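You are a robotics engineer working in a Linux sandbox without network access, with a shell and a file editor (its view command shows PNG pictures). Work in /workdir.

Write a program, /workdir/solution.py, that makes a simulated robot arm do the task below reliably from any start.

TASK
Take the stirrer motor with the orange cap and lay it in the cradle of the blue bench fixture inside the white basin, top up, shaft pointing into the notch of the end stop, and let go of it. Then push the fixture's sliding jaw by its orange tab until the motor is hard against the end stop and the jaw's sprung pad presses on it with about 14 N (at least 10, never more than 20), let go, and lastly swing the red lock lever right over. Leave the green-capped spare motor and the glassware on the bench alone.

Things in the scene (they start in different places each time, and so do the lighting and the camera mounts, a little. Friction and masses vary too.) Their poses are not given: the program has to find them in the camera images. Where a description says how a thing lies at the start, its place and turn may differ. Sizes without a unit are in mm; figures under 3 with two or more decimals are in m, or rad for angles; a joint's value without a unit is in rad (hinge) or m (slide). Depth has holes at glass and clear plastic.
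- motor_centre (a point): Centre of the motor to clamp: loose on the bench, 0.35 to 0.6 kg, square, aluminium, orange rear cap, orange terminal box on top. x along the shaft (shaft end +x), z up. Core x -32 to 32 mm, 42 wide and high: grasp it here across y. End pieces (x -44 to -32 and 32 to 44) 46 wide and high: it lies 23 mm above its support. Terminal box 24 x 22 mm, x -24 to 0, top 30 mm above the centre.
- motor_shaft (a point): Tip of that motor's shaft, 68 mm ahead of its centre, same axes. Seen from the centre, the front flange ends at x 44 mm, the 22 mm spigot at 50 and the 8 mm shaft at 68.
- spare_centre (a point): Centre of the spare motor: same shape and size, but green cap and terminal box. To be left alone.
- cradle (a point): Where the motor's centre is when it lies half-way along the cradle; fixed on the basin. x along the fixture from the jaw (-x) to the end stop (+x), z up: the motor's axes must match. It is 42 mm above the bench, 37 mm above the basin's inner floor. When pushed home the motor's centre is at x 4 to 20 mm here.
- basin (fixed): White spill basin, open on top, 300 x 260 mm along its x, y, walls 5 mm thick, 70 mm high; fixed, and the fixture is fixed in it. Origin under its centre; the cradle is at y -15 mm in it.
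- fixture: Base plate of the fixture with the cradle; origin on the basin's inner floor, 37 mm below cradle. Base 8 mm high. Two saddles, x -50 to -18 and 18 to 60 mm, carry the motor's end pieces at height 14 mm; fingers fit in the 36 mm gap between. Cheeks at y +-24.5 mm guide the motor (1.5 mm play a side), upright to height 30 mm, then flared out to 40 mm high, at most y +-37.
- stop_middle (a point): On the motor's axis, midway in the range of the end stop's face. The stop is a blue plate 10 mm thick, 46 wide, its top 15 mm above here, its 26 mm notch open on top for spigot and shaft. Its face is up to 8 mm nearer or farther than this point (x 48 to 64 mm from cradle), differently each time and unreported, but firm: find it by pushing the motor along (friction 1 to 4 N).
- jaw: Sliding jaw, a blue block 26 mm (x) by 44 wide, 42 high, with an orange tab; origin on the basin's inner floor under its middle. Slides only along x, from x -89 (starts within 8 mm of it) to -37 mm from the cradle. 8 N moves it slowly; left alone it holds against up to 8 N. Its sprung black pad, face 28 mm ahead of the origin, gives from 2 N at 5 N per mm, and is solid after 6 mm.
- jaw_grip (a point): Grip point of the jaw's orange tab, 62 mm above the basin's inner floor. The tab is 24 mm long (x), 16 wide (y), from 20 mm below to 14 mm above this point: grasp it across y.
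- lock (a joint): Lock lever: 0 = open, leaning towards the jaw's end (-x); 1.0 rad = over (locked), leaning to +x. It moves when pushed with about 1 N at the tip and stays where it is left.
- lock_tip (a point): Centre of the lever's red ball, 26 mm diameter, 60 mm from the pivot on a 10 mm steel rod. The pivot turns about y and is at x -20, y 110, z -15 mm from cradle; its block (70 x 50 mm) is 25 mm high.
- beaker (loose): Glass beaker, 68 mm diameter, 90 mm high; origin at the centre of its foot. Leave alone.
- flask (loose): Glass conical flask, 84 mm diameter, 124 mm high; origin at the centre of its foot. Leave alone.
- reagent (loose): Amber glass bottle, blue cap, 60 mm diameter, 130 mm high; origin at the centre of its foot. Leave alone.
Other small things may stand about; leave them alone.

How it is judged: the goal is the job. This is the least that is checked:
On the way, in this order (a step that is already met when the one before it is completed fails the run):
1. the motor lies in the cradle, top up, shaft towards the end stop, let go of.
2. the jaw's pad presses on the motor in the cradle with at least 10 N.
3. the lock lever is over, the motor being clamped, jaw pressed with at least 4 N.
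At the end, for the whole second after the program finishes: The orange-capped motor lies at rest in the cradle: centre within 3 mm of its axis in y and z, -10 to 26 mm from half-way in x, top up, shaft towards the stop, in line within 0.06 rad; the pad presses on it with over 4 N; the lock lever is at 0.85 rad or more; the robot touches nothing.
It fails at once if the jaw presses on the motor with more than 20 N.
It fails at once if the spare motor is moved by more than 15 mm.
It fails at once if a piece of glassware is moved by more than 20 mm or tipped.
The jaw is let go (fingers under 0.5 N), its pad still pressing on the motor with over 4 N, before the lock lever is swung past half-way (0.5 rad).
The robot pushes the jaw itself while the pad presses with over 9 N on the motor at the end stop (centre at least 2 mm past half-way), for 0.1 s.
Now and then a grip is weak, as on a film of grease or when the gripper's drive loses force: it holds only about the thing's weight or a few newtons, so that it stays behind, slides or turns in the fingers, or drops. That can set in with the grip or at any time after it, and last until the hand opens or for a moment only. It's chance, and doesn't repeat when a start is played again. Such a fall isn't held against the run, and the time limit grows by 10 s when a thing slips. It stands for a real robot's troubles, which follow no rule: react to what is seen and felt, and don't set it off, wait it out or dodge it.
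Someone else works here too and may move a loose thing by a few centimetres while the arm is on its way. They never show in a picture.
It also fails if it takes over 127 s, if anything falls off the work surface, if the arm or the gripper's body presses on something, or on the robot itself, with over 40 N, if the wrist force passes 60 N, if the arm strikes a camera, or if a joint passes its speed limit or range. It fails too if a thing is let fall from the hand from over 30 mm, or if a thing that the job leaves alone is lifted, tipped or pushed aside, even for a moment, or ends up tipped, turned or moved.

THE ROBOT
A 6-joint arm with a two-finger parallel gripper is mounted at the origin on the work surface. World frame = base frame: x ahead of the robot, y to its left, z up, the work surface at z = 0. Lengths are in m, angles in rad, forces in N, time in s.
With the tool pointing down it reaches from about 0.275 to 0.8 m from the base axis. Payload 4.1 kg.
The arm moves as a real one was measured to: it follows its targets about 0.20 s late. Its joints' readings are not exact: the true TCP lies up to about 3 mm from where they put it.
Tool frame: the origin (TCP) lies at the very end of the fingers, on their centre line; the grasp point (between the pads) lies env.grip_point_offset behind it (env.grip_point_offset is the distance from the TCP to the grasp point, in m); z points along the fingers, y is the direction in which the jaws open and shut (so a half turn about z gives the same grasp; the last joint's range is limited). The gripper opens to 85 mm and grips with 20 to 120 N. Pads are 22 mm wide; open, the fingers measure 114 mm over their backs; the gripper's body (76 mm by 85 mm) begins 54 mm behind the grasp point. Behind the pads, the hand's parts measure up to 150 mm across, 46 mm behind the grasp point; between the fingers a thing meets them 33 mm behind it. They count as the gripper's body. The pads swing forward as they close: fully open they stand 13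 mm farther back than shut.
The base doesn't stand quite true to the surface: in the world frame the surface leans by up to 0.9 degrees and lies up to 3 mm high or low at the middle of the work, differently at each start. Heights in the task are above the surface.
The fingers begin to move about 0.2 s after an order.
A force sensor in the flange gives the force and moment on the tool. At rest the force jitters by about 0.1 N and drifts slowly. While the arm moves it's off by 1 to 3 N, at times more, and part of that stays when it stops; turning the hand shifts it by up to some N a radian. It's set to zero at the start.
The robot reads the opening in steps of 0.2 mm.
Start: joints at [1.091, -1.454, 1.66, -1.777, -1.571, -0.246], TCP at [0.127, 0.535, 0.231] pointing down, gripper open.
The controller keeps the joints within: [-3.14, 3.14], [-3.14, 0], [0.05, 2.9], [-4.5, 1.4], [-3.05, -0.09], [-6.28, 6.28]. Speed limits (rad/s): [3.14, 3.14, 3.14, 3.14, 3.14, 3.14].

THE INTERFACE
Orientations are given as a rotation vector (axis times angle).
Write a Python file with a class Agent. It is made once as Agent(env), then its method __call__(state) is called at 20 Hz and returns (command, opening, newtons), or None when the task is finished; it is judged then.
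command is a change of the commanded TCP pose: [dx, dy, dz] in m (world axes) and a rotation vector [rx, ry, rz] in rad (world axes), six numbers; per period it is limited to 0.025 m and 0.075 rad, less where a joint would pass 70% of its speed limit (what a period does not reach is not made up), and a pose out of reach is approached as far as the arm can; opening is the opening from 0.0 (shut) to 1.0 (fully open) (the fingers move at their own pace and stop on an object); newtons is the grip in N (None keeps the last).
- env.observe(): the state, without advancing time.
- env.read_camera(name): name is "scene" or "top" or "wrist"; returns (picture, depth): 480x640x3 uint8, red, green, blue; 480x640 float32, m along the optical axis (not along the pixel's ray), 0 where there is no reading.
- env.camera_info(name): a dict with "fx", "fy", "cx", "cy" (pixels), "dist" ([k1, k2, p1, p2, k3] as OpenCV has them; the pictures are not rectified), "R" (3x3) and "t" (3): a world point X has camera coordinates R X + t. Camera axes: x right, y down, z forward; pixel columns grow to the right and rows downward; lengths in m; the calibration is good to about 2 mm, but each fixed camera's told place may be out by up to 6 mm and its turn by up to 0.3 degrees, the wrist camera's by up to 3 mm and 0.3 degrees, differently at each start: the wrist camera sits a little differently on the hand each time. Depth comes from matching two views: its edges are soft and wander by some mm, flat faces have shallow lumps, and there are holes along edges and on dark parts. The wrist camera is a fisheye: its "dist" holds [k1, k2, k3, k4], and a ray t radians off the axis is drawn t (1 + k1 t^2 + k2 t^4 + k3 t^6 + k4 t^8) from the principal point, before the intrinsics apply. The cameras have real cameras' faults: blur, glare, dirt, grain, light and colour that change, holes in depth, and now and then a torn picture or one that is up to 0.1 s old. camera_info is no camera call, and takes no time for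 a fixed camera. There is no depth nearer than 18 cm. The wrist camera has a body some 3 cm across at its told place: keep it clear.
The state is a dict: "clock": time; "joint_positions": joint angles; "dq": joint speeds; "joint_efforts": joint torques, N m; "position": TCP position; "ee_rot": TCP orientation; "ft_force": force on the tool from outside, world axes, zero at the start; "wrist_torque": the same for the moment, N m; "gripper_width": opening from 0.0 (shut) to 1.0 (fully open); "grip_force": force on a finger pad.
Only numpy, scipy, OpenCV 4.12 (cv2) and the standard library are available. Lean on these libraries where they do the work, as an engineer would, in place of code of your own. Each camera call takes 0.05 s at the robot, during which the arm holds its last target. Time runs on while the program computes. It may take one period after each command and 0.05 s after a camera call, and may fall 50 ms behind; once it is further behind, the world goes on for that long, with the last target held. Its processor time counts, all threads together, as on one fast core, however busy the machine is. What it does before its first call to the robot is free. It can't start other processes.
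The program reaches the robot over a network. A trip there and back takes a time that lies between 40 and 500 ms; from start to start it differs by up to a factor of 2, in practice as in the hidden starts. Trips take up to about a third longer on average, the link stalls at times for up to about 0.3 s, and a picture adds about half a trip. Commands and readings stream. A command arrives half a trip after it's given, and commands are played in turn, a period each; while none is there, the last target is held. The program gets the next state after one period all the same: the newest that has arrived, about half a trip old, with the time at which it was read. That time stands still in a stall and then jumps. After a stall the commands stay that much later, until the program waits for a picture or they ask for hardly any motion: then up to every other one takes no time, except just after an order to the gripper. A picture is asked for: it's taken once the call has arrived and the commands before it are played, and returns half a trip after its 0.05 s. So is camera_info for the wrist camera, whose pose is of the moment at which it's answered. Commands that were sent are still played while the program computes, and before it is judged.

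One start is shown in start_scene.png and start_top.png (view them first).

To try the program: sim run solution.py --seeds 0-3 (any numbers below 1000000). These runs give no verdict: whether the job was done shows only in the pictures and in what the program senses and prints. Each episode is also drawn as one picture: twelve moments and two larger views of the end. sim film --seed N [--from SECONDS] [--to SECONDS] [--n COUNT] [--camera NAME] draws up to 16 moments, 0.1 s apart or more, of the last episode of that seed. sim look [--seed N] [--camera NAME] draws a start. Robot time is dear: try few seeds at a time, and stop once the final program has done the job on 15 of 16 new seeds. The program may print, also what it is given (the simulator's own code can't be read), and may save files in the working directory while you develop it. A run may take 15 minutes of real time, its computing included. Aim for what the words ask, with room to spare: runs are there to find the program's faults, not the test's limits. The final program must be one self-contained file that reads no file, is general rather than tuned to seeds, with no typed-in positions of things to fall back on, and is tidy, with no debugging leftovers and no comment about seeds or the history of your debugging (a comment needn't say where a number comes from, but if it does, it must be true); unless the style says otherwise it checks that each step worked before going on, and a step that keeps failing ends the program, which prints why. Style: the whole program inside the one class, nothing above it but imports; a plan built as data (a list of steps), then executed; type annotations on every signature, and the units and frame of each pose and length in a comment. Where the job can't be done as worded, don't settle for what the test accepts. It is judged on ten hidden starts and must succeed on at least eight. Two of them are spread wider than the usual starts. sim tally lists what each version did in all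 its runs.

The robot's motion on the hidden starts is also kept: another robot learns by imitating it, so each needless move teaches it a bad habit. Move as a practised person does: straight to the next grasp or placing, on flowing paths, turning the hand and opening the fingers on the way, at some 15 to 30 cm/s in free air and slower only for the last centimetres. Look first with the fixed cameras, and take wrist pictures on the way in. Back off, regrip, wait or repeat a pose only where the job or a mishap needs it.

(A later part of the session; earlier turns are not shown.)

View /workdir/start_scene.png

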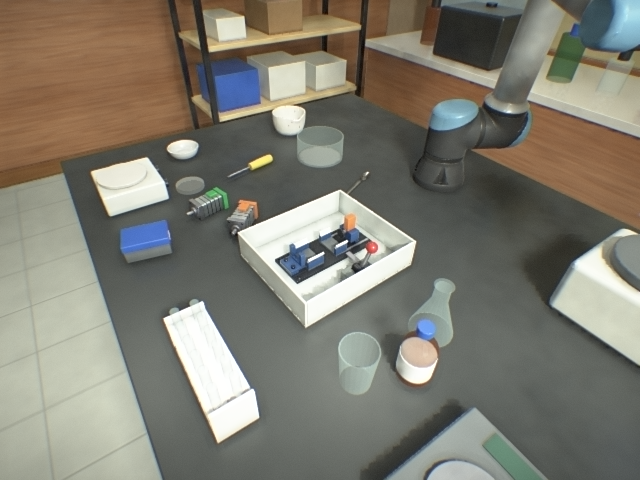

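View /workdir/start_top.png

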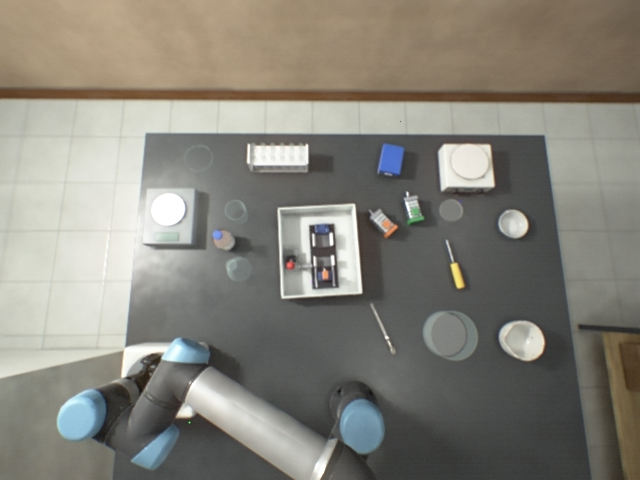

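```bash
cd /workdir; cat > solution.py <<'E'
from collections import Counter, deque
from itertools import product
from typing import Any, Callable, Iterator, NamedTuple, Optional, Sequence

import cv2
import numpy as np
from scipy.optimize import least_squares
from scipy.spatial.transform import Rotation


class Agent:
    """Lays the orange-capped motor in the fixture, clamps it and throws the lock lever.

    Units are m, rad, N and s, except in the tables of boxes, which are written in mm.
    A pose is a 4x4 matrix, in the world frame unless its comment says otherwise. Frames:
      cradle: origin at the cradle point, x towards the end stop, z up
      motor:  origin at its centre, x along the shaft, z through the terminal box
      tool:   origin at the TCP, z along the fingers, y along the jaws, x towards the camera
    """

    Order = tuple[np.ndarray, float, Optional[float]]

    class Setback(Exception):
        """A step did not work; `resume` names the step with which to go on."""

        def __init__(self, why: str, resume: str) -> None:
            super().__init__(why)
            self.resume = resume

    class Step(NamedTuple):
        name: str
        action: Callable[[], Optional[Iterator]]
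        tries: int

    class Leg(NamedTuple):
        goal: np.ndarray              # TCP pose, world
        speed: float                  # m/s
        gap: Optional[float] = None   # m between the pads, set once the leg before is over

    class View(NamedTuple):
        planes: np.ndarray            # brightness, orangeness, redness per pixel
        depth: np.ndarray             # m along the optical axis
        matrix: np.ndarray            # intrinsics, pixels
        dist: np.ndarray
        pose: np.ndarray              # camera pose, world
        hand: np.ndarray              # TCP pose when the picture was taken, world

    class Shape(NamedTuple):
        boxes: np.ndarray             # (n, 2, 3) low and high corners, m, own frame
        looks: tuple                  # per box: picture plane, and +1 lighter / -1 darker than
        #                               its surroundings, 0 either, None not to be fitted
        solid: bool                   # whether the boxes hide each other
        spacing: float                # m between the samples on an edge

    BRIGHT, ORANGE, RED = range(3)

    # Motor frame: cap, terminal box, flange, shaft, spigot, core.
    MOTOR = Shape(np.array([[(-44, -23, -23), (-32, 23, 23)],
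                            [(-24, -11, 21), (0, 11, 30)],
                            [(32, -23, -23), (44, 23, 23)],
                            [(50, -3.6, -3.6), (68, 3.6, 3.6)],
                            [(44, -10, -10), (50, 10, 10)],
                            [(-32, -21, -21), (32, 21, 21)]]) / 1000,
                  ((ORANGE, 1), (ORANGE, 1), (BRIGHT, 0), (BRIGHT, 1), None, None), True, 0.003)
    # Cradle frame: the basin's hull and the fixture's base plate.
    BASIN = Shape(np.array([[(-150, -115, -42), (150, 145, 28)],
                            [(-125, -45, -37), (100, 45, -29)]]) / 1000,
                  ((BRIGHT, 1), (BRIGHT, -1)), False, 0.008)
    # Cradle frame: the four walls.
    WALLS = np.array([[(-150, -115, -42), (150, -110, 28)], [(-150, 140, -42), (150, 145, 28)],
                      [(-150, -115, -42), (-145, 145, 28)], [(145, -115, -42), (150, 145, 28)]]) / 1000
    # Jaw frame (the cradle frame moved along x to the jaw's middle): the tab.
    TAB = Shape(np.array([[(-12, -8, 5), (12, 8, 39)]]) / 1000, ((ORANGE, 1),), True, 0.002)

    # Cradle frame, m.
    BASIN_MIDDLE = np.array([0.0, 0.015, -0.042])
    LAY_X = -0.0025                   # motor's centre: midway between pad and end stop at their nearest
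    JAW_START_X = -0.085              # middle of the range in which the jaw starts
    JAW_HOME_X = (-0.068, -0.052)     # range in which its pad first squeezes the motor on the stop
    TAB_TIP_Z = 0.013                 # fingertips on the tab, clear of the jaw's block
    PIVOT = np.array([-0.020, 0.110, -0.015])
    LEVER_LENGTH, BALL_RADIUS = 0.060, 0.013
    LEVER_LEAN = 0.5                  # rad from upright at either end of its travel

    # Heights above the bench, m.
    MOTOR_Z = 0.023                   # centre of a motor lying on it
    TRANSIT_Z = 0.170                 # TCP, above the glassware
    CARRY_Z = 0.115                   # motor's centre, its underside 22 mm above the walls

    # Gaps between the pads and sizes of the hand, m.
    FULL_GAP, MOTOR_GAP, TAB_GAP, LEVER_GAP = 0.085, 0.057, 0.036, 0.006
    PAD_HALF_WIDTH = 0.011

    PERIOD = 0.05
    FAST, NEAR, SLOW = 0.28, 0.12, 0.05   # m/s
    ACCELERATION = 0.6                    # m/s^2
    TURN_RATE = 0.9                       # rad/s
    GRIP = 60.0                           # N
    CLAMP = 14.0                          # N on the jaw's pad
    TIME_LIMIT = 122.0                    # s

    DOWN = np.diag([1.0, -1.0, -1.0, 1.0])   # tool pose in the frame of a thing held from above

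    def __init__(self, env: Any) -> None:
        self.env = env
        self.plan = [
            self.Step("find basin", self._find_basin, 4),
            self.Step("find motor", self._find_motor, 4),
            self.Step("approach motor", self._approach_motor, 4),
            self.Step("grasp motor", self._grasp_motor, 4),
            self.Step("carry motor", self._carry_motor, 4),
            self.Step("lay motor", self._lay_motor, 4),
            self.Step("grasp tab", self._grasp_tab, 4),
            self.Step("push jaw", self._push_jaw, 4),
            self.Step("swing lever", self._swing_lever, 3),
        ]
        self.state: dict = {}
        self.forces: deque = deque(maxlen=5)    # latest readings, N, world axes
        self.target = np.eye(4)                 # commanded TCP pose
        self.gap = self.FULL_GAP                # commanded gap, m
        self.mount = np.eye(4)                  # wrist camera pose, tool frame
        self.lens: dict = {}
        self.overview: Optional[Agent.View] = None    # top picture with the basin empty
        self.overview_cradle = np.eye(4)        # cradle pose as that picture has it
        self.cradle = np.eye(4)
        self.motor = np.eye(4)
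        self.held = np.eye(4)                   # motor pose, tool frame
        self.sight_y = 0.0                      # m, tool frame: where the wrist camera sees mid-jaws
        self.jaw_x = self.JAW_START_X           # m, cradle frame
        self.orders = self._execute()

    def __call__(self, state: dict) -> Optional[Order]:
        if not self.state:
            self.state = state
            self.target = self._hand()
        self.state = state
        self.forces.append(np.array(state["ft_force"]))
        return next(self.orders, None)

    def _execute(self) -> Iterator[Order]:
        """Runs the plan; after a setback it goes on with the step that the setback names."""
        names = [step.name for step in self.plan]
        failures: Counter = Counter()
        index = 0
        while index < len(self.plan):
            step = self.plan[index]
            if self.state["clock"] > self.TIME_LIMIT:
                print(f"Giving up before '{step.name}': out of time.")
                return
            try:
                yield from step.action() or ()
                index += 1
            except self.Setback as setback:
                failures[step.name] += 1
                print(f"{self.state['clock']:.1f} s, {step.name}: {setback}")
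                if failures[step.name] >= step.tries:
                    print(f"Giving up: '{step.name}' failed {step.tries} times.")
                    return
                index = names.index(setback.resume)
        print(f"Done after {self.state['clock']:.1f} s.")

    # ------------------------------------------------------------------ steps

    def _find_basin(self) -> None:
        """Finds the bench and the basin's rim in the top camera's depth."""
        self.lens = self.env.camera_info("wrist")
        self.mount = np.linalg.inv(self._hand()) @ self._camera_pose(self.lens)
        view = self._picture("top")
        cloud = self._cloud(view)
        cloud = cloud[(view.depth > 0) & (np.linalg.norm(cloud[..., :2], axis=2) < 0.9)]
        bench = self._bench(cloud)
        points = self._apply(np.linalg.inv(bench), cloud)       # bench frame
        rim = points[(points[:, 2] > 0.05) & (points[:, 2] < 0.08)]
        cell, reach = 0.008, 0.9
        raster = np.histogram2d(rim[:, 0], rim[:, 1], int(2 * reach / cell), [(-reach, reach)] * 2)[0]
        raster = (raster > 0).astype(np.float32)
        axis = np.arange(-27, 28) * cell
        grid = np.stack(np.meshgrid(axis, axis, [0.0], indexing="ij"), axis=-1).reshape(-1, 3)
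        matches = []
        for yaw in np.arange(0.0, np.pi, 0.06):
            off = self._distance(self._apply(self._frame(self.BASIN_MIDDLE * (1, 1, 0), (0, 0, -yaw)), grid),
                                 self.WALLS)
            kernel = np.exp(-(off / cell) ** 2) - 0.4 * np.exp(-(off / (2.5 * cell)) ** 2)
            score = cv2.filter2D(raster, -1, kernel.reshape(len(axis), -1).astype(np.float32))
            _, peak, _, (column, row) = cv2.minMaxLoc(score)
            matches.append((peak, (np.array([row, column]) + 0.5) * cell - reach, yaw))
        _, middle, yaw = matches[np.argmax([match[0] for match in matches])]
        # The tab and the lever's ball, the tallest things inside, are at the jaw's end.
        local = self._apply(np.linalg.inv(self._frame((*middle, 0), (0, 0, yaw))), points)
        tall = local[(np.abs(local[:, 0]) < 0.125) & (np.abs(local[:, 1]) < 0.11) & (local[:, 2] > 0.062)]
        if len(tall) < 10:
            raise self.Setback("no basin with a fixture in the top picture", "find basin")
        yaw += np.pi * (np.median(tall[:, 0]) > 0)
        guess = bench @ self._frame((*middle, 0), (0, 0, yaw)) @ self._frame(-self.BASIN_MIDDLE)
        cradle, quality = self._align(view, self.BASIN, guess, (0.01, 0.01, 1e-4, 1e-4, 1e-4, 0.05))
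        if quality < 0.3:
            raise self.Setback("the basin's outline does not match the top picture", "find basin")
        self.overview, self.overview_cradle, self.cradle = view, cradle, cradle

    def _find_motor(self) -> None:
        """Finds the orange-capped motor in the first top picture."""
        motor = self._locate_motor(self.overview)
        if motor is None:
            raise self.Setback("no orange-capped motor in the top picture", "find basin")
        self.motor = motor

    def _approach_motor(self) -> Iterator[Order]:
        """Goes to just above the motor and sees with the wrist camera where it now lies."""
        hover = self.motor @ self._frame((0, 0, 0.062)) @ self.DOWN
        legs = [self.Leg(hover, self.FAST, self.MOTOR_GAP)]
        if np.linalg.norm(hover[:2, 3] - self.target[:2, 3]) > 0.05:
            legs.insert(0, self.Leg(self._at_height(hover, self.TRANSIT_Z), self.FAST, self.MOTOR_GAP))
        yield from self._move(legs)
        view = yield from self._look()
        guess = self._search(view, self.MOTOR, self.motor, 0.008, {0: 0.064, 1: 0.064, 5: 0.6})
        guess = self._search(view, self.MOTOR, guess, 0.003, {0: 0.009, 1: 0.009, 5: 0.2})
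        motor, quality = self._align(view, self.MOTOR, guess, (0.01, 0.01, 0.004, 0.003, 0.003, 0.1))
        if quality < 0.45:
            raise self.Setback("the motor is not under the hand", "approach motor")
        self.motor = motor
        cradle, quality = self._sight_cradle(view, 0.016)
        if quality > 0.4:
            self.cradle = cradle

    def _grasp_motor(self) -> Iterator[Order]:
        """Goes down round the motor's core and closes the fingers on it."""
        grasp = self.motor @ self._frame((-self.LAY_X, 0, -0.012)) @ self.DOWN
        above = grasp @ self._frame((0, 0, -0.055))
        yield from self._move([self.Leg(above, self.NEAR), self.Leg(grasp, self.NEAR)])
        yield from self._close()
        self.held = np.linalg.inv(grasp) @ self.motor
        if not self._holds(0.042):
            raise self.Setback("the fingers did not close on the motor's core", "approach motor")

    def _carry_motor(self) -> Iterator[Order]:
        """Lifts the motor over the wall to above the cradle."""
        to_hand = np.linalg.inv(self.held)
        lifted = self._at_height(self.target @ self.held, self.CARRY_Z)
        over = self._at_height(self.cradle @ self._frame((self.LAY_X, 0, 0)), self.CARRY_Z)
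        for order in self._move([self.Leg(lifted @ to_hand, self.FAST), self.Leg(over @ to_hand, self.FAST)]):
            if not self._holds(0.042):
                raise self.Setback("the motor slipped out", "abort")
            yield order

    def _lay_motor(self) -> Iterator[Order]:
        """Sees motor and cradle in one picture, lowers the one into the other and lets go."""
        view = yield from self._look()
        guess = self._search(view, self.MOTOR, view.hand @ self.held, 0.003, {0: 0.015, 2: 0.021, 4: 0.7})
        self.motor, motor_quality = self._align(view, self.MOTOR, guess, (0.01, 0.005, 0.004, 0.003, 0.03, 0.003))
        cradle, quality = self._sight_cradle(view, 0.016)
        if min(quality, motor_quality) < 0.4:
            raise self.Setback("motor and cradle are not both in the picture", "lay motor")
        self.cradle = cradle
        self.held = np.linalg.inv(view.hand) @ self.motor
        self.sight_y = self.held[1, 3]
        seat = self.cradle @ self._frame((self.LAY_X, 0, 0)) @ np.linalg.inv(self.held)
        up = self.cradle[:3, 2]
        yield from self._move([self.Leg(self._shifted(seat, 0.040 * up), self.NEAR),
                               self.Leg(self._shifted(seat, 0.002 * up), self.SLOW)])
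        if not (yield from self._touch(-up, 0.008, 4.0)):
            raise self.Setback("the motor found no seat", "abort")
        self.motor = self._hand() @ self.held
        yield from self._release(self.MOTOR_GAP)

    def _grasp_tab(self) -> Iterator[Order]:
        """Draws the open fingers back to the tab, closes them and checks how the motor lies."""
        grasp = self._in_cradle(self.jaw_x, 0.0, self.TAB_TIP_Z)
        rise = self.target.copy()
        yield from self._move([self.Leg(self._at_height(rise, 0.058), self.NEAR), self.Leg(grasp, self.NEAR)])
        self.gap = 0.0
        view = yield from self._look()
        yield from self._close()
        if not self._holds(0.016):
            raise self.Setback("the fingers did not close on the tab", "abort")

    def _push_jaw(self) -> Iterator[Order]:
        ahead = self.cradle[:3, 0]
        zero = self._force()
        start = self._hand()[:3, 3]
        origin = self.target
        go = 0.0
        while True:
            f = (zero - self.forces[-1]) @ ahead
            x = (self._hand()[:3, 3] - start) @ ahead
            if f > 20 or x > 0.045:
                break
            go = min(go + 0.0003, max(go, x + f / 10000 + max(0.0, min(14.0, 22 - f)) / 4500))
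            yield self._order(self._shifted(origin, go * ahead))
        for _ in range(20):
            yield self._order(self.target)
        yield from self._look()
        yield from self._release(self.TAB_GAP)

    def _swing_lever(self) -> Iterator[Order]:
        """Pushes the ball over with the side of the fingers until the lever meets its stop."""
        start, end = self._ball(-self.LEVER_LEAN), self._ball(self.LEVER_LEAN)
        reach = self.BALL_RADIUS + self.PAD_HALF_WIDTH
        tip_z = start[2] - 0.007
        behind = self._in_cradle(start[0] - reach - 0.012, start[1], tip_z)
        yield from self._move([self.Leg(self._at_height(self.target, 0.095), self.NEAR),
                               self.Leg(behind, self.FAST, self.LEVER_GAP),
                               self.Leg(self._in_cradle(end[0] - reach - 0.004, end[1], tip_z), 1.5 * self.SLOW)])
        yield from self._touch(self.cradle[:3, 0], 0.010, 4.0)
        yield from self._move([self.Leg(self._in_cradle(end[0] - reach - 0.030, end[1], 0.085), self.NEAR)])
        view = yield from self._look()
        print(self._lever_lean(view))

    # ----------------------------------------------------------------- motion

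    def _order(self, target: np.ndarray) -> Order:
        """The command that takes the commanded TCP pose to `target` (world)."""
        turn = Rotation.from_matrix(target[:3, :3] @ self.target[:3, :3].T).as_rotvec()
        command = np.concatenate([target[:3, 3] - self.target[:3, 3], turn])
        self.target = target
        return command, self.gap / self.FULL_GAP, self.GRIP

    def _move(self, legs: Sequence[Leg]) -> Iterator[Order]:
        """Follows straight legs, each speeding up while the one before slows down."""
        origin = pose = self.target
        strokes, end, ramp_before = [], 0, 0
        for leg in legs:
            shift = leg.goal[:3, 3] - pose[:3, 3]
            turn = Rotation.from_matrix(leg.goal[:3, :3] @ pose[:3, :3].T).as_rotvec()
            cruise = max(np.linalg.norm(shift) / leg.speed, np.linalg.norm(turn) / self.TURN_RATE, self.PERIOD)
            ramp = max(0.2, min(leg.speed / self.ACCELERATION, np.sqrt(cruise * leg.speed / self.ACCELERATION)))
            ramp = round(ramp / self.PERIOD)
            rates = np.convolve(np.ones(max(int(np.ceil(cruise / self.PERIOD)), ramp)), np.hanning(ramp + 2)[1:-1])
            begin = end - min(ramp, ramp_before)
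            strokes.append((begin, end, np.cumsum(rates) / rates.sum(), shift, turn, leg.gap))
            pose, end, ramp_before = leg.goal, begin + len(rates), ramp
        for tick in range(end):
            pose = origin.copy()
            for begin, alone, progress, shift, turn, gap in strokes:
                if tick >= begin:
                    share = progress[min(tick - begin, len(progress) - 1)]
                    pose[:3, 3] += share * shift
                    pose[:3, :3] = Rotation.from_rotvec(share * turn).as_matrix() @ pose[:3, :3]
                if tick == alone and gap is not None:
                    self.gap = gap
            yield self._order(pose)

    def _touch(self, direction: np.ndarray, reach: float, newtons: float) -> Iterator[Order]:
        """Creeps on by at most `reach` (m) along a world direction; returns whether it met `newtons`.

        The command leads the measured pose by so little that late readings cannot build up force.
        """
        origin, zero, travel = self.target, self._force(), 0.0
        for _ in range(120):
            reached = (self._hand()[:3, 3] - origin[:3, 3]) @ direction
            if (zero - self._force(2)) @ direction > newtons:
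                yield self._order(self._shifted(origin, min(travel, reached) * direction))
                return True
            if reached > reach - 0.0005:
                break
            travel = max(travel, min(travel + 0.0004, reached + 0.0018, reach))
            yield self._order(self._shifted(origin, travel * direction))
        return False

    def _close(self) -> Iterator[Order]:
        """Closes the fingers and waits until they have stopped on something or are shut."""
        self.gap = 0.0
        deadline = self.state["clock"] + 2.0
        while (self.state["grip_force"] < 0.6 * self.GRIP and self._width() > 0.004
               and self.state["clock"] < deadline):
            yield self._order(self.target)

    def _release(self, gap: float) -> Iterator[Order]:
        """Opens the fingers to `gap` (m) and waits until they have let go."""
        width, self.gap = self._width(), gap
        deadline = self.state["clock"] + 2.0
        while self._width() < min(width + 0.003, gap - 0.002) and self.state["clock"] < deadline:
            yield self._order(self.target)

    def _look(self) -> Iterator[Order]:
        """Lets the lagging arm arrive and returns a wrist picture."""
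        for tick in range(30):
            if tick >= 4 and np.linalg.norm(self._hand()[:3, 3] - self.target[:3, 3]) < 0.006:
                break
            yield self._order(self.target)
        return self._picture("wrist")

    # ---------------------------------------------------------------- feeling

    def _hand(self) -> np.ndarray:
        """Measured TCP pose."""
        return self._frame(self.state["position"], self.state["ee_rot"])

    def _width(self) -> float:
        """Measured gap between the pads, m."""
        return self.state["gripper_width"] * self.FULL_GAP

    def _holds(self, width: float) -> bool:
        """Whether the fingers stand on something `width` (m) wide."""
        return abs(self._width() - width) < 0.006

    def _force(self, count: int = 5) -> np.ndarray:
        """Mean of the latest force readings, N, world axes."""
        return np.mean(list(self.forces)[-count:], axis=0)

    # ----------------------------------------------------------------- seeing

    def _picture(self, camera: str) -> View:
        colour, depth = self.env.read_camera(camera)
        self.state = self.env.observe()
        if camera == "wrist":
            lens, pose = self.lens, self._hand() @ self.mount
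        else:
            lens = self.env.camera_info(camera)
            pose = self._camera_pose(lens)
        return self._view(colour, depth, lens, pose)

    def _view(self, colour: np.ndarray, depth: np.ndarray, lens: dict, pose: np.ndarray) -> View:
        red, green, blue = cv2.split(colour.astype(np.float32))
        white = np.percentile(green[120:360:4, 160:480:4], 97) + 10
        planes = np.stack([(red + green + blue) / 3, red - 0.7 * green - 0.3 * blue,
                           red - green - np.abs(green - blue)]) / np.float32(white)
        matrix = np.array([[lens["fx"], 0, lens["cx"]], [0, lens["fy"], lens["cy"]], [0, 0, 1]])
        return self.View(planes, depth, matrix, np.array(lens["dist"], float), pose, self._hand())

    def _camera_pose(self, lens: dict) -> np.ndarray:
        return np.linalg.inv(self._frame(lens["t"], Rotation.from_matrix(lens["R"]).as_rotvec()))

    def _project(self, view: View, points: np.ndarray) -> np.ndarray:
        """Pixels (..., 2) of world points (..., 3)."""
        local = self._apply(np.linalg.inv(view.pose), points.reshape(-1, 3))
        local[:, 2] = np.maximum(local[:, 2], 1e-3)
        if len(view.dist) == 4:
            pixels = cv2.fisheye.distortPoints((local[:, :2] / local[:, 2:])[None], view.matrix, view.dist)
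        else:
            pixels = cv2.projectPoints(local, np.zeros(3), np.zeros(3), view.matrix, view.dist)[0]
        return pixels.reshape(*points.shape[:-1], 2)

    def _cloud(self, view: View) -> np.ndarray:
        """World point of each pixel of a fixed camera."""
        rows, columns = np.indices(view.depth.shape, np.float32)
        rays = cv2.undistortPoints(np.dstack([columns, rows]).reshape(-1, 1, 2), view.matrix, view.dist)
        rays = np.dstack([rays.reshape(*rows.shape, 2), np.ones_like(rows)])
        return self._apply(view.pose, rays * view.depth[..., None])

    def _bench(self, points: np.ndarray) -> np.ndarray:
        """Pose of the bench's surface under the robot's base, from world points."""
        points = points[np.abs(points[:, 2]) < 0.025][::10]
        terms = np.column_stack([points[:, :2], np.ones(len(points))])
        flat = np.ones(len(points), bool)
        for tolerance in (0.010, 0.005, 0.004, 0.004):
            plane = np.linalg.lstsq(terms[flat], points[flat, 2], rcond=None)[0]
            flat = np.abs(terms @ plane - points[:, 2]) < tolerance
        return self._frame((0, 0, plane[2]), (plane[1], -plane[0], 0))

    def _locate_motor(self, view: View) -> Optional[np.ndarray]:
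        """Pose of the orange-capped motor, however it lies, from a top picture."""
        points = self._apply(np.linalg.inv(self.overview_cradle), self._cloud(view))    # cradle frame
        height = points[..., 2] - self.BASIN_MIDDLE[2]
        in_basin = np.all(np.abs(points - self.BASIN_MIDDLE)[..., :2] < (0.158, 0.138), axis=-1)
        new = self.overview.depth - view.depth > 0.010
        mask = ((view.depth > 0) & (height > 0.026) & (height < 0.135) & (new | ~in_basin)).astype(np.uint8)
        mask = cv2.morphologyEx(cv2.medianBlur(mask, 3), cv2.MORPH_OPEN, np.ones((3, 3), np.uint8))
        count, labels, stats, _ = cv2.connectedComponentsWithStats(mask)
        best, best_misfit = None, 0.006
        for label in range(1, count):
            if not 100 < stats[label, cv2.CC_STAT_AREA] < 1200:
                continue
            blob = (labels == label) & (view.depth > 0)
            tint = view.planes[self.ORANGE][blob]
            grey, peak = np.percentile(tint, (40, 90))
            if peak - grey > 0.08 and peak > 0.1:
                pose, misfit = self._fit_motor(points[blob], tint > grey + 0.6 * (peak - grey))
                if misfit < best_misfit:
                    best, best_misfit = pose, misfit
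        if best is None:
            return None
        if best[2, 2] > 0.95 and best[2, 3] < self.BASIN_MIDDLE[2] + self.MOTOR_Z + 0.008:
            best = self._frame(best[:3, 3], (0, 0, np.arctan2(best[1, 0], best[0, 0])))
        return self.cradle @ best

    def _fit_motor(self, points: np.ndarray, orange: np.ndarray) -> tuple[np.ndarray, float]:
        """Motor pose, in the points' frame, that best explains them, and its misfit (m)."""
        middle = points.mean(axis=0)
        axis = np.linalg.svd(points - middle, full_matrices=False)[2][0]
        axis *= np.sign(axis @ (middle - points[orange].mean(axis=0)))
        side = np.cross((0, 0, 1), axis)
        side /= np.linalg.norm(side)
        upright = np.eye(4)
        upright[:3] = np.column_stack([axis, side, np.cross(axis, side), middle])
        upright = upright @ self._frame((0, 0, -0.019))
        step = max(1, len(points) // 150)
        points, orange = points[::step], orange[::step]

        def misfits(change: np.ndarray, guess: np.ndarray) -> np.ndarray:
            local = self._apply(np.linalg.inv(guess @ self._frame(change[:3], change[3:])), points)
            return np.where(orange, self._distance(local, self.MOTOR.boxes[:2]),
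                            self._distance(local, self.MOTOR.boxes))

        results = []
        for roll in np.arange(4) * np.pi / 2:
            guess = upright @ self._frame(turn=(roll, 0, 0))
            fit = least_squares(misfits, np.zeros(6), args=(guess,), loss="soft_l1", f_scale=0.003,
                                x_scale=[0.003] * 3 + [0.05] * 3, max_nfev=10)
            results.append((guess @ self._frame(fit.x[:3], fit.x[3:]), float(np.sqrt(np.mean(fit.fun ** 2)))))
        return results[np.argmin([misfit for _, misfit in results])]

    def _sight_cradle(self, view: View, doubt: float) -> tuple[np.ndarray, float]:
        """Cradle pose in a wrist picture, within `doubt` (m) of the known one, and the fit's quality."""
        guess = self._search(view, self.BASIN, self.cradle, 0.004, {0: doubt, 1: doubt})
        return self._align(view, self.BASIN, guess, (0.01, 0.01, 0.005, 0.005, 0.005, 0.02))

    def _lever_lean(self, view: View) -> Optional[float]:
        """The lever's lean from upright (rad, positive towards the end stop), None if it is not seen."""
        leans = np.linspace(-0.9, 0.9, 181)
        pixels = self._project(view, self._apply(self.cradle, np.array([self._ball(lean) for lean in leans])))
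        redness = self._sample(cv2.GaussianBlur(view.planes[self.RED], (0, 0), 2.0), pixels[None])[0]
        return float(leans[redness > 0.5 * redness.max()].mean()) if redness.max() > 0.1 else None

    def _edges(self, view: View, shape: Shape, pose: np.ndarray) -> tuple[np.ndarray, ...]:
        """Samples of the edges seen of `shape` at `pose`.

        Returns their places (own frame), their normals in the picture (pointing into their box),
        their picture planes and their signs of contrast.
        """
        eye = self._apply(np.linalg.inv(pose), view.pose[:3, 3])
        rows = []
        for box, look in zip(shape.boxes, shape.looks):
            if look is None:
                continue
            facing = np.array([eye < box[0], eye > box[1]])
            for along, first, second in product(range(3), range(2), range(2)):
                one, other = (along + 1) % 3, (along + 2) % 3
                faces = int(facing[first, one]) + int(facing[second, other])
                if faces == 1 or (faces == 2 and look[1] == 0):
                    count = max(1, int((box[1, along] - box[0, along]) / shape.spacing))
                    places = np.empty((count, 3))
                    places[:, along] = np.linspace(*box[:, along], 2 * count + 1)[1::2]
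                    places[:, one], places[:, other] = box[first, one], box[second, other]
                    rows.append(np.hstack([places, np.tile([*np.eye(3)[along], *box.mean(axis=0), *look],
                                                           (count, 1))]))
        table = np.vstack(rows)
        blockers = [(view.hand, self._hand_boxes(self._width()))]
        if shape.solid:
            blockers.append((pose, shape.boxes))
        else:
            blockers += [(pose, self.WALLS), (self.motor, self.MOTOR.boxes + [[-0.003], [0.003]])]
        for frame, boxes in blockers:
            table = table[~self._hidden(view, self._apply(pose, table[:, :3]), frame, boxes)]
        places, tangents, middles = table[:, :3], table[:, 3:6], table[:, 6:9]
        pixels, along, inward = self._project(view, self._apply(pose, np.stack(
            [places, places + 1e-4 * tangents, places + 0.01 * (middles - places)])))
        normals = (along - pixels)[:, ::-1] * (1, -1)
        normals /= np.linalg.norm(normals, axis=1, keepdims=True) + 1e-12
        normals *= np.sign(np.sum(normals * (inward - pixels), axis=1))[:, None]
        return places, normals, table[:, 9].astype(int), table[:, 10]

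    def _hidden(self, view: View, points: np.ndarray, frame: np.ndarray, boxes: np.ndarray) -> np.ndarray:
        """Which world points the camera cannot see for `boxes` (m, in `frame`)."""
        inverse = np.linalg.inv(frame)
        eye = self._apply(inverse, view.pose[:3, 3])
        rays = self._apply(inverse, points) - eye + 1e-12
        crossings = (boxes + [[0.0002], [-0.0002]] - eye) / rays[:, None, None]
        enter, leave = crossings.min(axis=2).max(axis=2), crossings.max(axis=2).min(axis=2)
        return np.any((enter < leave) & (enter < 1) & (leave > 0), axis=1)

    def _search(self, view: View, shape: Shape, pose: np.ndarray, step: float,
                spans: dict[int, float]) -> np.ndarray:
        """The pose on a grid round `pose` at which the shape's edges best match the picture.

        `spans` gives the grid's half-width per axis of the shape's frame: 0 to 2 are shifts (m),
        3 to 5 turns (rad). `step` (m) is how far an edge moves from one grid point to the next.
        """
        steps = [step] * 3 + [step / 0.045] * 3
        axes = [np.arange(-round(spans.get(k, 0) / steps[k]), round(spans.get(k, 0) / steps[k]) + 1) * steps[k]
                for k in range(6)]
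        shifts = np.array(list(product(*axes[:3]))) @ pose[:3, :3].T
        blur = max(1.0, 0.5 * step * view.matrix[0, 0] / np.linalg.norm(pose[:3, 3] - view.pose[:3, 3]))
        slopes = []
        for plane in view.planes[:2]:
            smooth = cv2.GaussianBlur(plane, (0, 0), blur)
            slopes += [cv2.Sobel(smooth, -1, 1, 0, scale=blur / 8), cv2.Sobel(smooth, -1, 0, 1, scale=blur / 8)]
        slopes = cv2.merge(slopes)
        best, best_score = pose, -np.inf
        for turn in product(*axes[3:]):
            turned = pose @ self._frame(turn=turn)
            places, normals, planes, signs = (part[::2] for part in self._edges(view, shape, turned))
            if len(places) < 10:
                continue
            found = self._sample(slopes, self._project(view, self._apply(turned, places) + shifts[:, None]))
            found = np.where((planes == self.BRIGHT)[:, None], found[..., :2], found[..., 2:])
            across = np.sum(found * normals, axis=2)
            across = np.where(signs == 0, np.abs(across), across * signs)
            scores = (across / (np.linalg.norm(found, axis=2) + 0.04)).sum(axis=1) / np.sqrt(len(places))
            if scores.max() > best_score:
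                best, best_score = self._shifted(turned, shifts[scores.argmax()]), scores.max()
        return best

    def _align(self, view: View, shape: Shape, guess: np.ndarray,
               doubts: Sequence[float]) -> tuple[np.ndarray, float]:
        """Fits the shape's edges to the picture; returns the pose and the share of them found.

        `doubts` is how far `guess` may be out: three shifts (m) and three turns (rad), own frame.
        """
        smooth = [cv2.GaussianBlur(plane, (0, 0), 0.9) for plane in view.planes[:2]]

        def posed(change: np.ndarray) -> np.ndarray:
            return guess @ self._frame(*np.split(change * doubts, 2))

        def misses(change: np.ndarray) -> np.ndarray:
            return np.sum((self._project(view, self._apply(posed(change), places)) - found) * normals, axis=1)

        def residuals(change: np.ndarray) -> np.ndarray:
            miss = misses(change)
            return np.concatenate([0.5 * weights * miss / np.sqrt(1 + np.abs(miss) / (0.2 * reach)), change])

        change = np.zeros(6)
        for reach in (6.0, 4.0, 2.5, 2.0):      # pixels
            places, normals, planes, signs = self._edges(view, shape, posed(change))
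            if len(places) < 15:
                return guess, 0.0
            pixels = self._project(view, self._apply(posed(change), places))
            offsets = np.linspace(-reach, reach, 41)
            line = pixels[:, None] + normals[:, None] * offsets[:, None]
            half = 0.75 * normals[:, None]
            rises = [self._sample(plane, line + half) - self._sample(plane, line - half) for plane in smooth]
            rise = np.where((planes == self.BRIGHT)[:, None], *rises)
            rise = np.where(signs[:, None] == 0, np.abs(rise), rise * signs[:, None])
            peak = rise.argmax(axis=1)
            found = line[np.arange(len(line)), peak]
            weights = np.clip(rise.max(axis=1) / 0.08, 0, 1) * (peak > 0) * (peak < len(offsets) - 1)
            change = least_squares(residuals, change, max_nfev=6).x
        return posed(change), float(np.mean((weights > 0.3) & (np.abs(misses(change)) < 1.2)))

    @staticmethod
    def _sample(image: np.ndarray, pixels: np.ndarray) -> np.ndarray:
        return cv2.remap(image, pixels.astype(np.float32), None, cv2.INTER_LINEAR)

    # --------------------------------------------------------------- geometry

    def _hand_boxes(self, gap: float) -> np.ndarray:
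        """Boxes round the hand with its pads `gap` (m) apart; m, tool frame."""
        pad = 500 * gap
        right = np.array([[(-12, pad, -45), (12, pad + 14.5, 0)],
                          [(-20, pad - 2, -110), (20, pad + 14.5, -40)],
                          [(-14, pad, -110), (14, pad + 33, -44)],
                          [(-20, 0, -130), (20, 70, -75)]]) / 1000
        left = np.sort(right * (1, -1, 1), axis=1)
        return np.vstack([right, left])

    def _ball(self, lean: float) -> np.ndarray:
        """Centre of the lever's ball at `lean` (rad from upright); m, cradle frame."""
        return self.PIVOT + self.LEVER_LENGTH * np.array([np.sin(lean), 0.0, np.cos(lean)])

    def _in_cradle(self, x: float, y: float, z: float) -> np.ndarray:
        """World pose of the TCP pointing down at a point given in the cradle frame (m)."""
        return self.cradle @ self._frame((x, y, z)) @ self.DOWN @ self._frame((0, -self.sight_y, 0))

    def _at_height(self, pose: np.ndarray, height: float) -> np.ndarray:
        """`pose` raised or lowered to `height` (m) above the bench."""
        now = self._apply(np.linalg.inv(self.cradle), pose[:3, 3])[2] - self.BASIN_MIDDLE[2]
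        return self._shifted(pose, (height - now) * self.cradle[:3, 2])

    @staticmethod
    def _frame(place: Sequence[float] = (0, 0, 0), turn: Sequence[float] = (0, 0, 0)) -> np.ndarray:
        """Pose from a position (m) and a rotation vector (rad)."""
        pose = np.eye(4)
        pose[:3, :3], pose[:3, 3] = cv2.Rodrigues(np.array(turn, float))[0], place
        return pose

    @staticmethod
    def _shifted(pose: np.ndarray, shift: np.ndarray) -> np.ndarray:
        """`pose` moved by `shift` (m, world axes)."""
        pose = pose.copy()
        pose[:3, 3] += shift
        return pose

    @staticmethod
    def _apply(pose: np.ndarray, points: np.ndarray) -> np.ndarray:
        return points @ pose[:3, :3].T + pose[:3, 3]

    @staticmethod
    def _distance(points: np.ndarray, boxes: np.ndarray) -> np.ndarray:
        """Distance (m, negative inside) from each point to the nearest box of the same frame."""
        beyond = np.maximum(boxes[:, 0] - points[:, None], points[:, None] - boxes[:, 1])
        return (np.linalg.norm(np.maximum(beyond, 0), axis=2) + np.minimum(beyond.max(axis=2), 0)).min(axis=1)
E
cat > off.py <<'E'
import pickle,glob,time,numpy as np,cv2
from solution import Agent
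from scipy.spatial.transform import Rotation as Ro
np.set_printoptions(precision=2,suppress=True,linewidth=200)
W=pickle.load(open('data/w12069.pkl','rb'))
def ps(T): return np.r_[T[:3,3]*1e3,np.degrees(Ro.from_matrix(T[:3,:3]).as_rotvec())]
class Env:
    def __init__(s,D): s.D=D;s.w='low';s.st=W['low'][3]
    def camera_info(s,c): return W['low'][2] if c=='wrist' else s.D[c][2]
    def read_camera(s,c):
        r=s.D[s.w if c=='wrist' else c]
        if c=='wrist': s.st=r[3]
        return r[:2]
    def observe(s): return s.st
def draw(a,view,im,items):
    o=cv2.resize(im[...,::-1],None,fx=3,fy=3,interpolation=cv2.INTER_CUBIC)
    for sh,p in items:
        pl=a._edges(view,sh,p)[0]
        if len(pl):
          for u in a._project(view,a._apply(p,pl)): cv2.circle(o,tuple(np.int32(np.round(u*3+1))),2,(255,0,255),-1)
    return o
if __name__=='__main__':
  for f in sorted(glob.glob('data/[psw]*.pkl')):
    D=pickle.load(open(f,'rb'));e=Env(D);a=Agent(e);a.state=e.st
    t=time.process_time();a._find_basin();t1=time.process_time();a._find_motor();print(f,ps(a.cradle),ps(a.motor),t1-t,time.process_time()-t1)
  out=[]
  e.w='low';v=a._picture('wrist');t=time.process_time()
  g=a._search(v,a.MOTOR,a.motor,.008,{0:.064,1:.064,5:.6});print(ps(g),time.process_time()-t);g=a._search(v,a.MOTOR,g,.003,{0:.009,1:.009,5:.2});print(ps(g),time.process_time()-t)
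  m,q=a._align(v,a.MOTOR,g,(0.01, 0.01, 0.004, 0.003, 0.003, 0.1));print(ps(m),q,time.process_time()-t);a.motor=m
  c,q=a._sight_cradle(v,.016);print(ps(c),q,time.process_time()-t);a.cradle=c
  out.append(draw(a,v,W['low'][0],[(a.MOTOR,m),(a.BASIN,c)])[300:1100,100:1100])
  held=np.linalg.inv(a._frame(W['grip'][3]['position'],W['grip'][3]['ee_rot']))@m;print(ps(held))
  for n in ['over','over2','down']:
    e.w=n;v=a._picture('wrist');t=time.process_time()
    g=a._search(v,a.MOTOR,v.hand@held,.003,{0:.015,2:.021,4:.7});m,q=a._align(v,a.MOTOR,g,(0.01, 0.005, 0.004, 0.003, 0.03, 0.003));a.motor=m
    print(n,ps(np.linalg.inv(v.hand@held)@g),ps(np.linalg.inv(v.hand@held)@m),q,time.process_time()-t)
    c,q=a._sight_cradle(v,.016);print(ps(c),q,time.process_time()-t)
    out.append(draw(a,v,W[n][0],[(a.MOTOR,m),(a.BASIN,c)])[300:1100,400:1400])
  a.cradle=c;e.w='tab';print(a._lever_lean(a._picture('wrist')))
  cv2.imwrite('m.png',np.vstack([np.hstack(out[:2]),np.hstack(out[2:])]))
E
OMP_NUM_THREADS=1 OPENBLAS_NUM_THREADS=1 python3 off.py
```

View /workdir/m.png

```text
data/p0.pkl [548.01 193.38  49.96   0.56   0.09 -11.23] [ 598.79 -149.29   26.81    0.57   -0.05   16.56] 0.30060650200000005 0.11289512800000001
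data/s10826.pkl [507.21 184.3   45.32  -0.1    0.56  -2.59] [583.83 -93.43  26.15   0.02   0.57  21.81] 0.2944036779999999 0.12311684499999997
data/s10935.pkl [587.21 165.57  45.17   0.65  -0.28  -9.32] [ 570.44 -278.74   19.86    0.72   -0.07  -44.67] 0.320424346 0.13791401599999986
data/s13141.pkl [550.49   8.07  40.86   0.04  -0.84   1.86] [ 628.25 -163.46   22.63   -0.01   -0.85    8.89] 0.3243122690000002 0.13202238999999993
data/s14297.pkl [462.67 234.5   40.51  -0.3   -0.2  -10.67] [ 427.39 -159.54   23.48   -0.32   -0.16    1.54] 0.3161103139999999 0.12459576400000039
data/s9603.pkl [534.32 147.67  47.78  -0.03   0.29   6.39] [543.65 -62.38  27.66  -0.04   0.29   2.51] 0.30624011399999995 0.12128251399999979
data/w12069.pkl [548.01 193.38  49.96   0.56   0.09 -11.23] [ 598.79 -149.29   26.81    0.57   -0.05   16.56] 0.33674705800000027 0.12740688899999997
[ 591.12 -151.57   26.79    0.57   -0.05   16.56] 0.04695612599999999
[ 593.99 -150.72   26.8     0.57   -0.05   16.56] 0.07000546499999993
[ 593.3  -149.63   24.16    0.57   -0.05   16.87] 0.7513513513513513 0.10380797099999972
[537.2  192.66  49.64   0.57   0.08 -10.78] 0.532967032967033 0.1451041329999998
[  -5.75   -0.98  -13.05 -179.4     2.51    0.15]
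over [ -3.   0. -21.   0.  -0.  -0.] [ -2.97   0.67 -20.9   -0.     0.04  -0.  ] 0.29545454545454547 0.1132828779999997
[539.86 194.87  46.28   0.59   0.09 -10.5 ] 0.9243697478991597 0.1486403049999998
over2 [ -3.   0. -21.  -0.   0.  -0.] [ -3.25   1.37 -21.64   0.     0.06  -0.  ] 0.3383458646616541 0.10036544699999972
[539.89 193.73  45.94   0.6    0.09 -10.44] 0.9732142857142857 0.1361882449999996
down [ 0.  0. -3.  0. -0. -0.] [ 0.12 -2.75 -0.03  0.   -0.56 -0.  ] 0.41346153846153844 0.09344949199999952
[539.58 193.49  45.79   0.6    0.1  -10.45] 0.908256880733945 0.12721350799999964
-0.515
```

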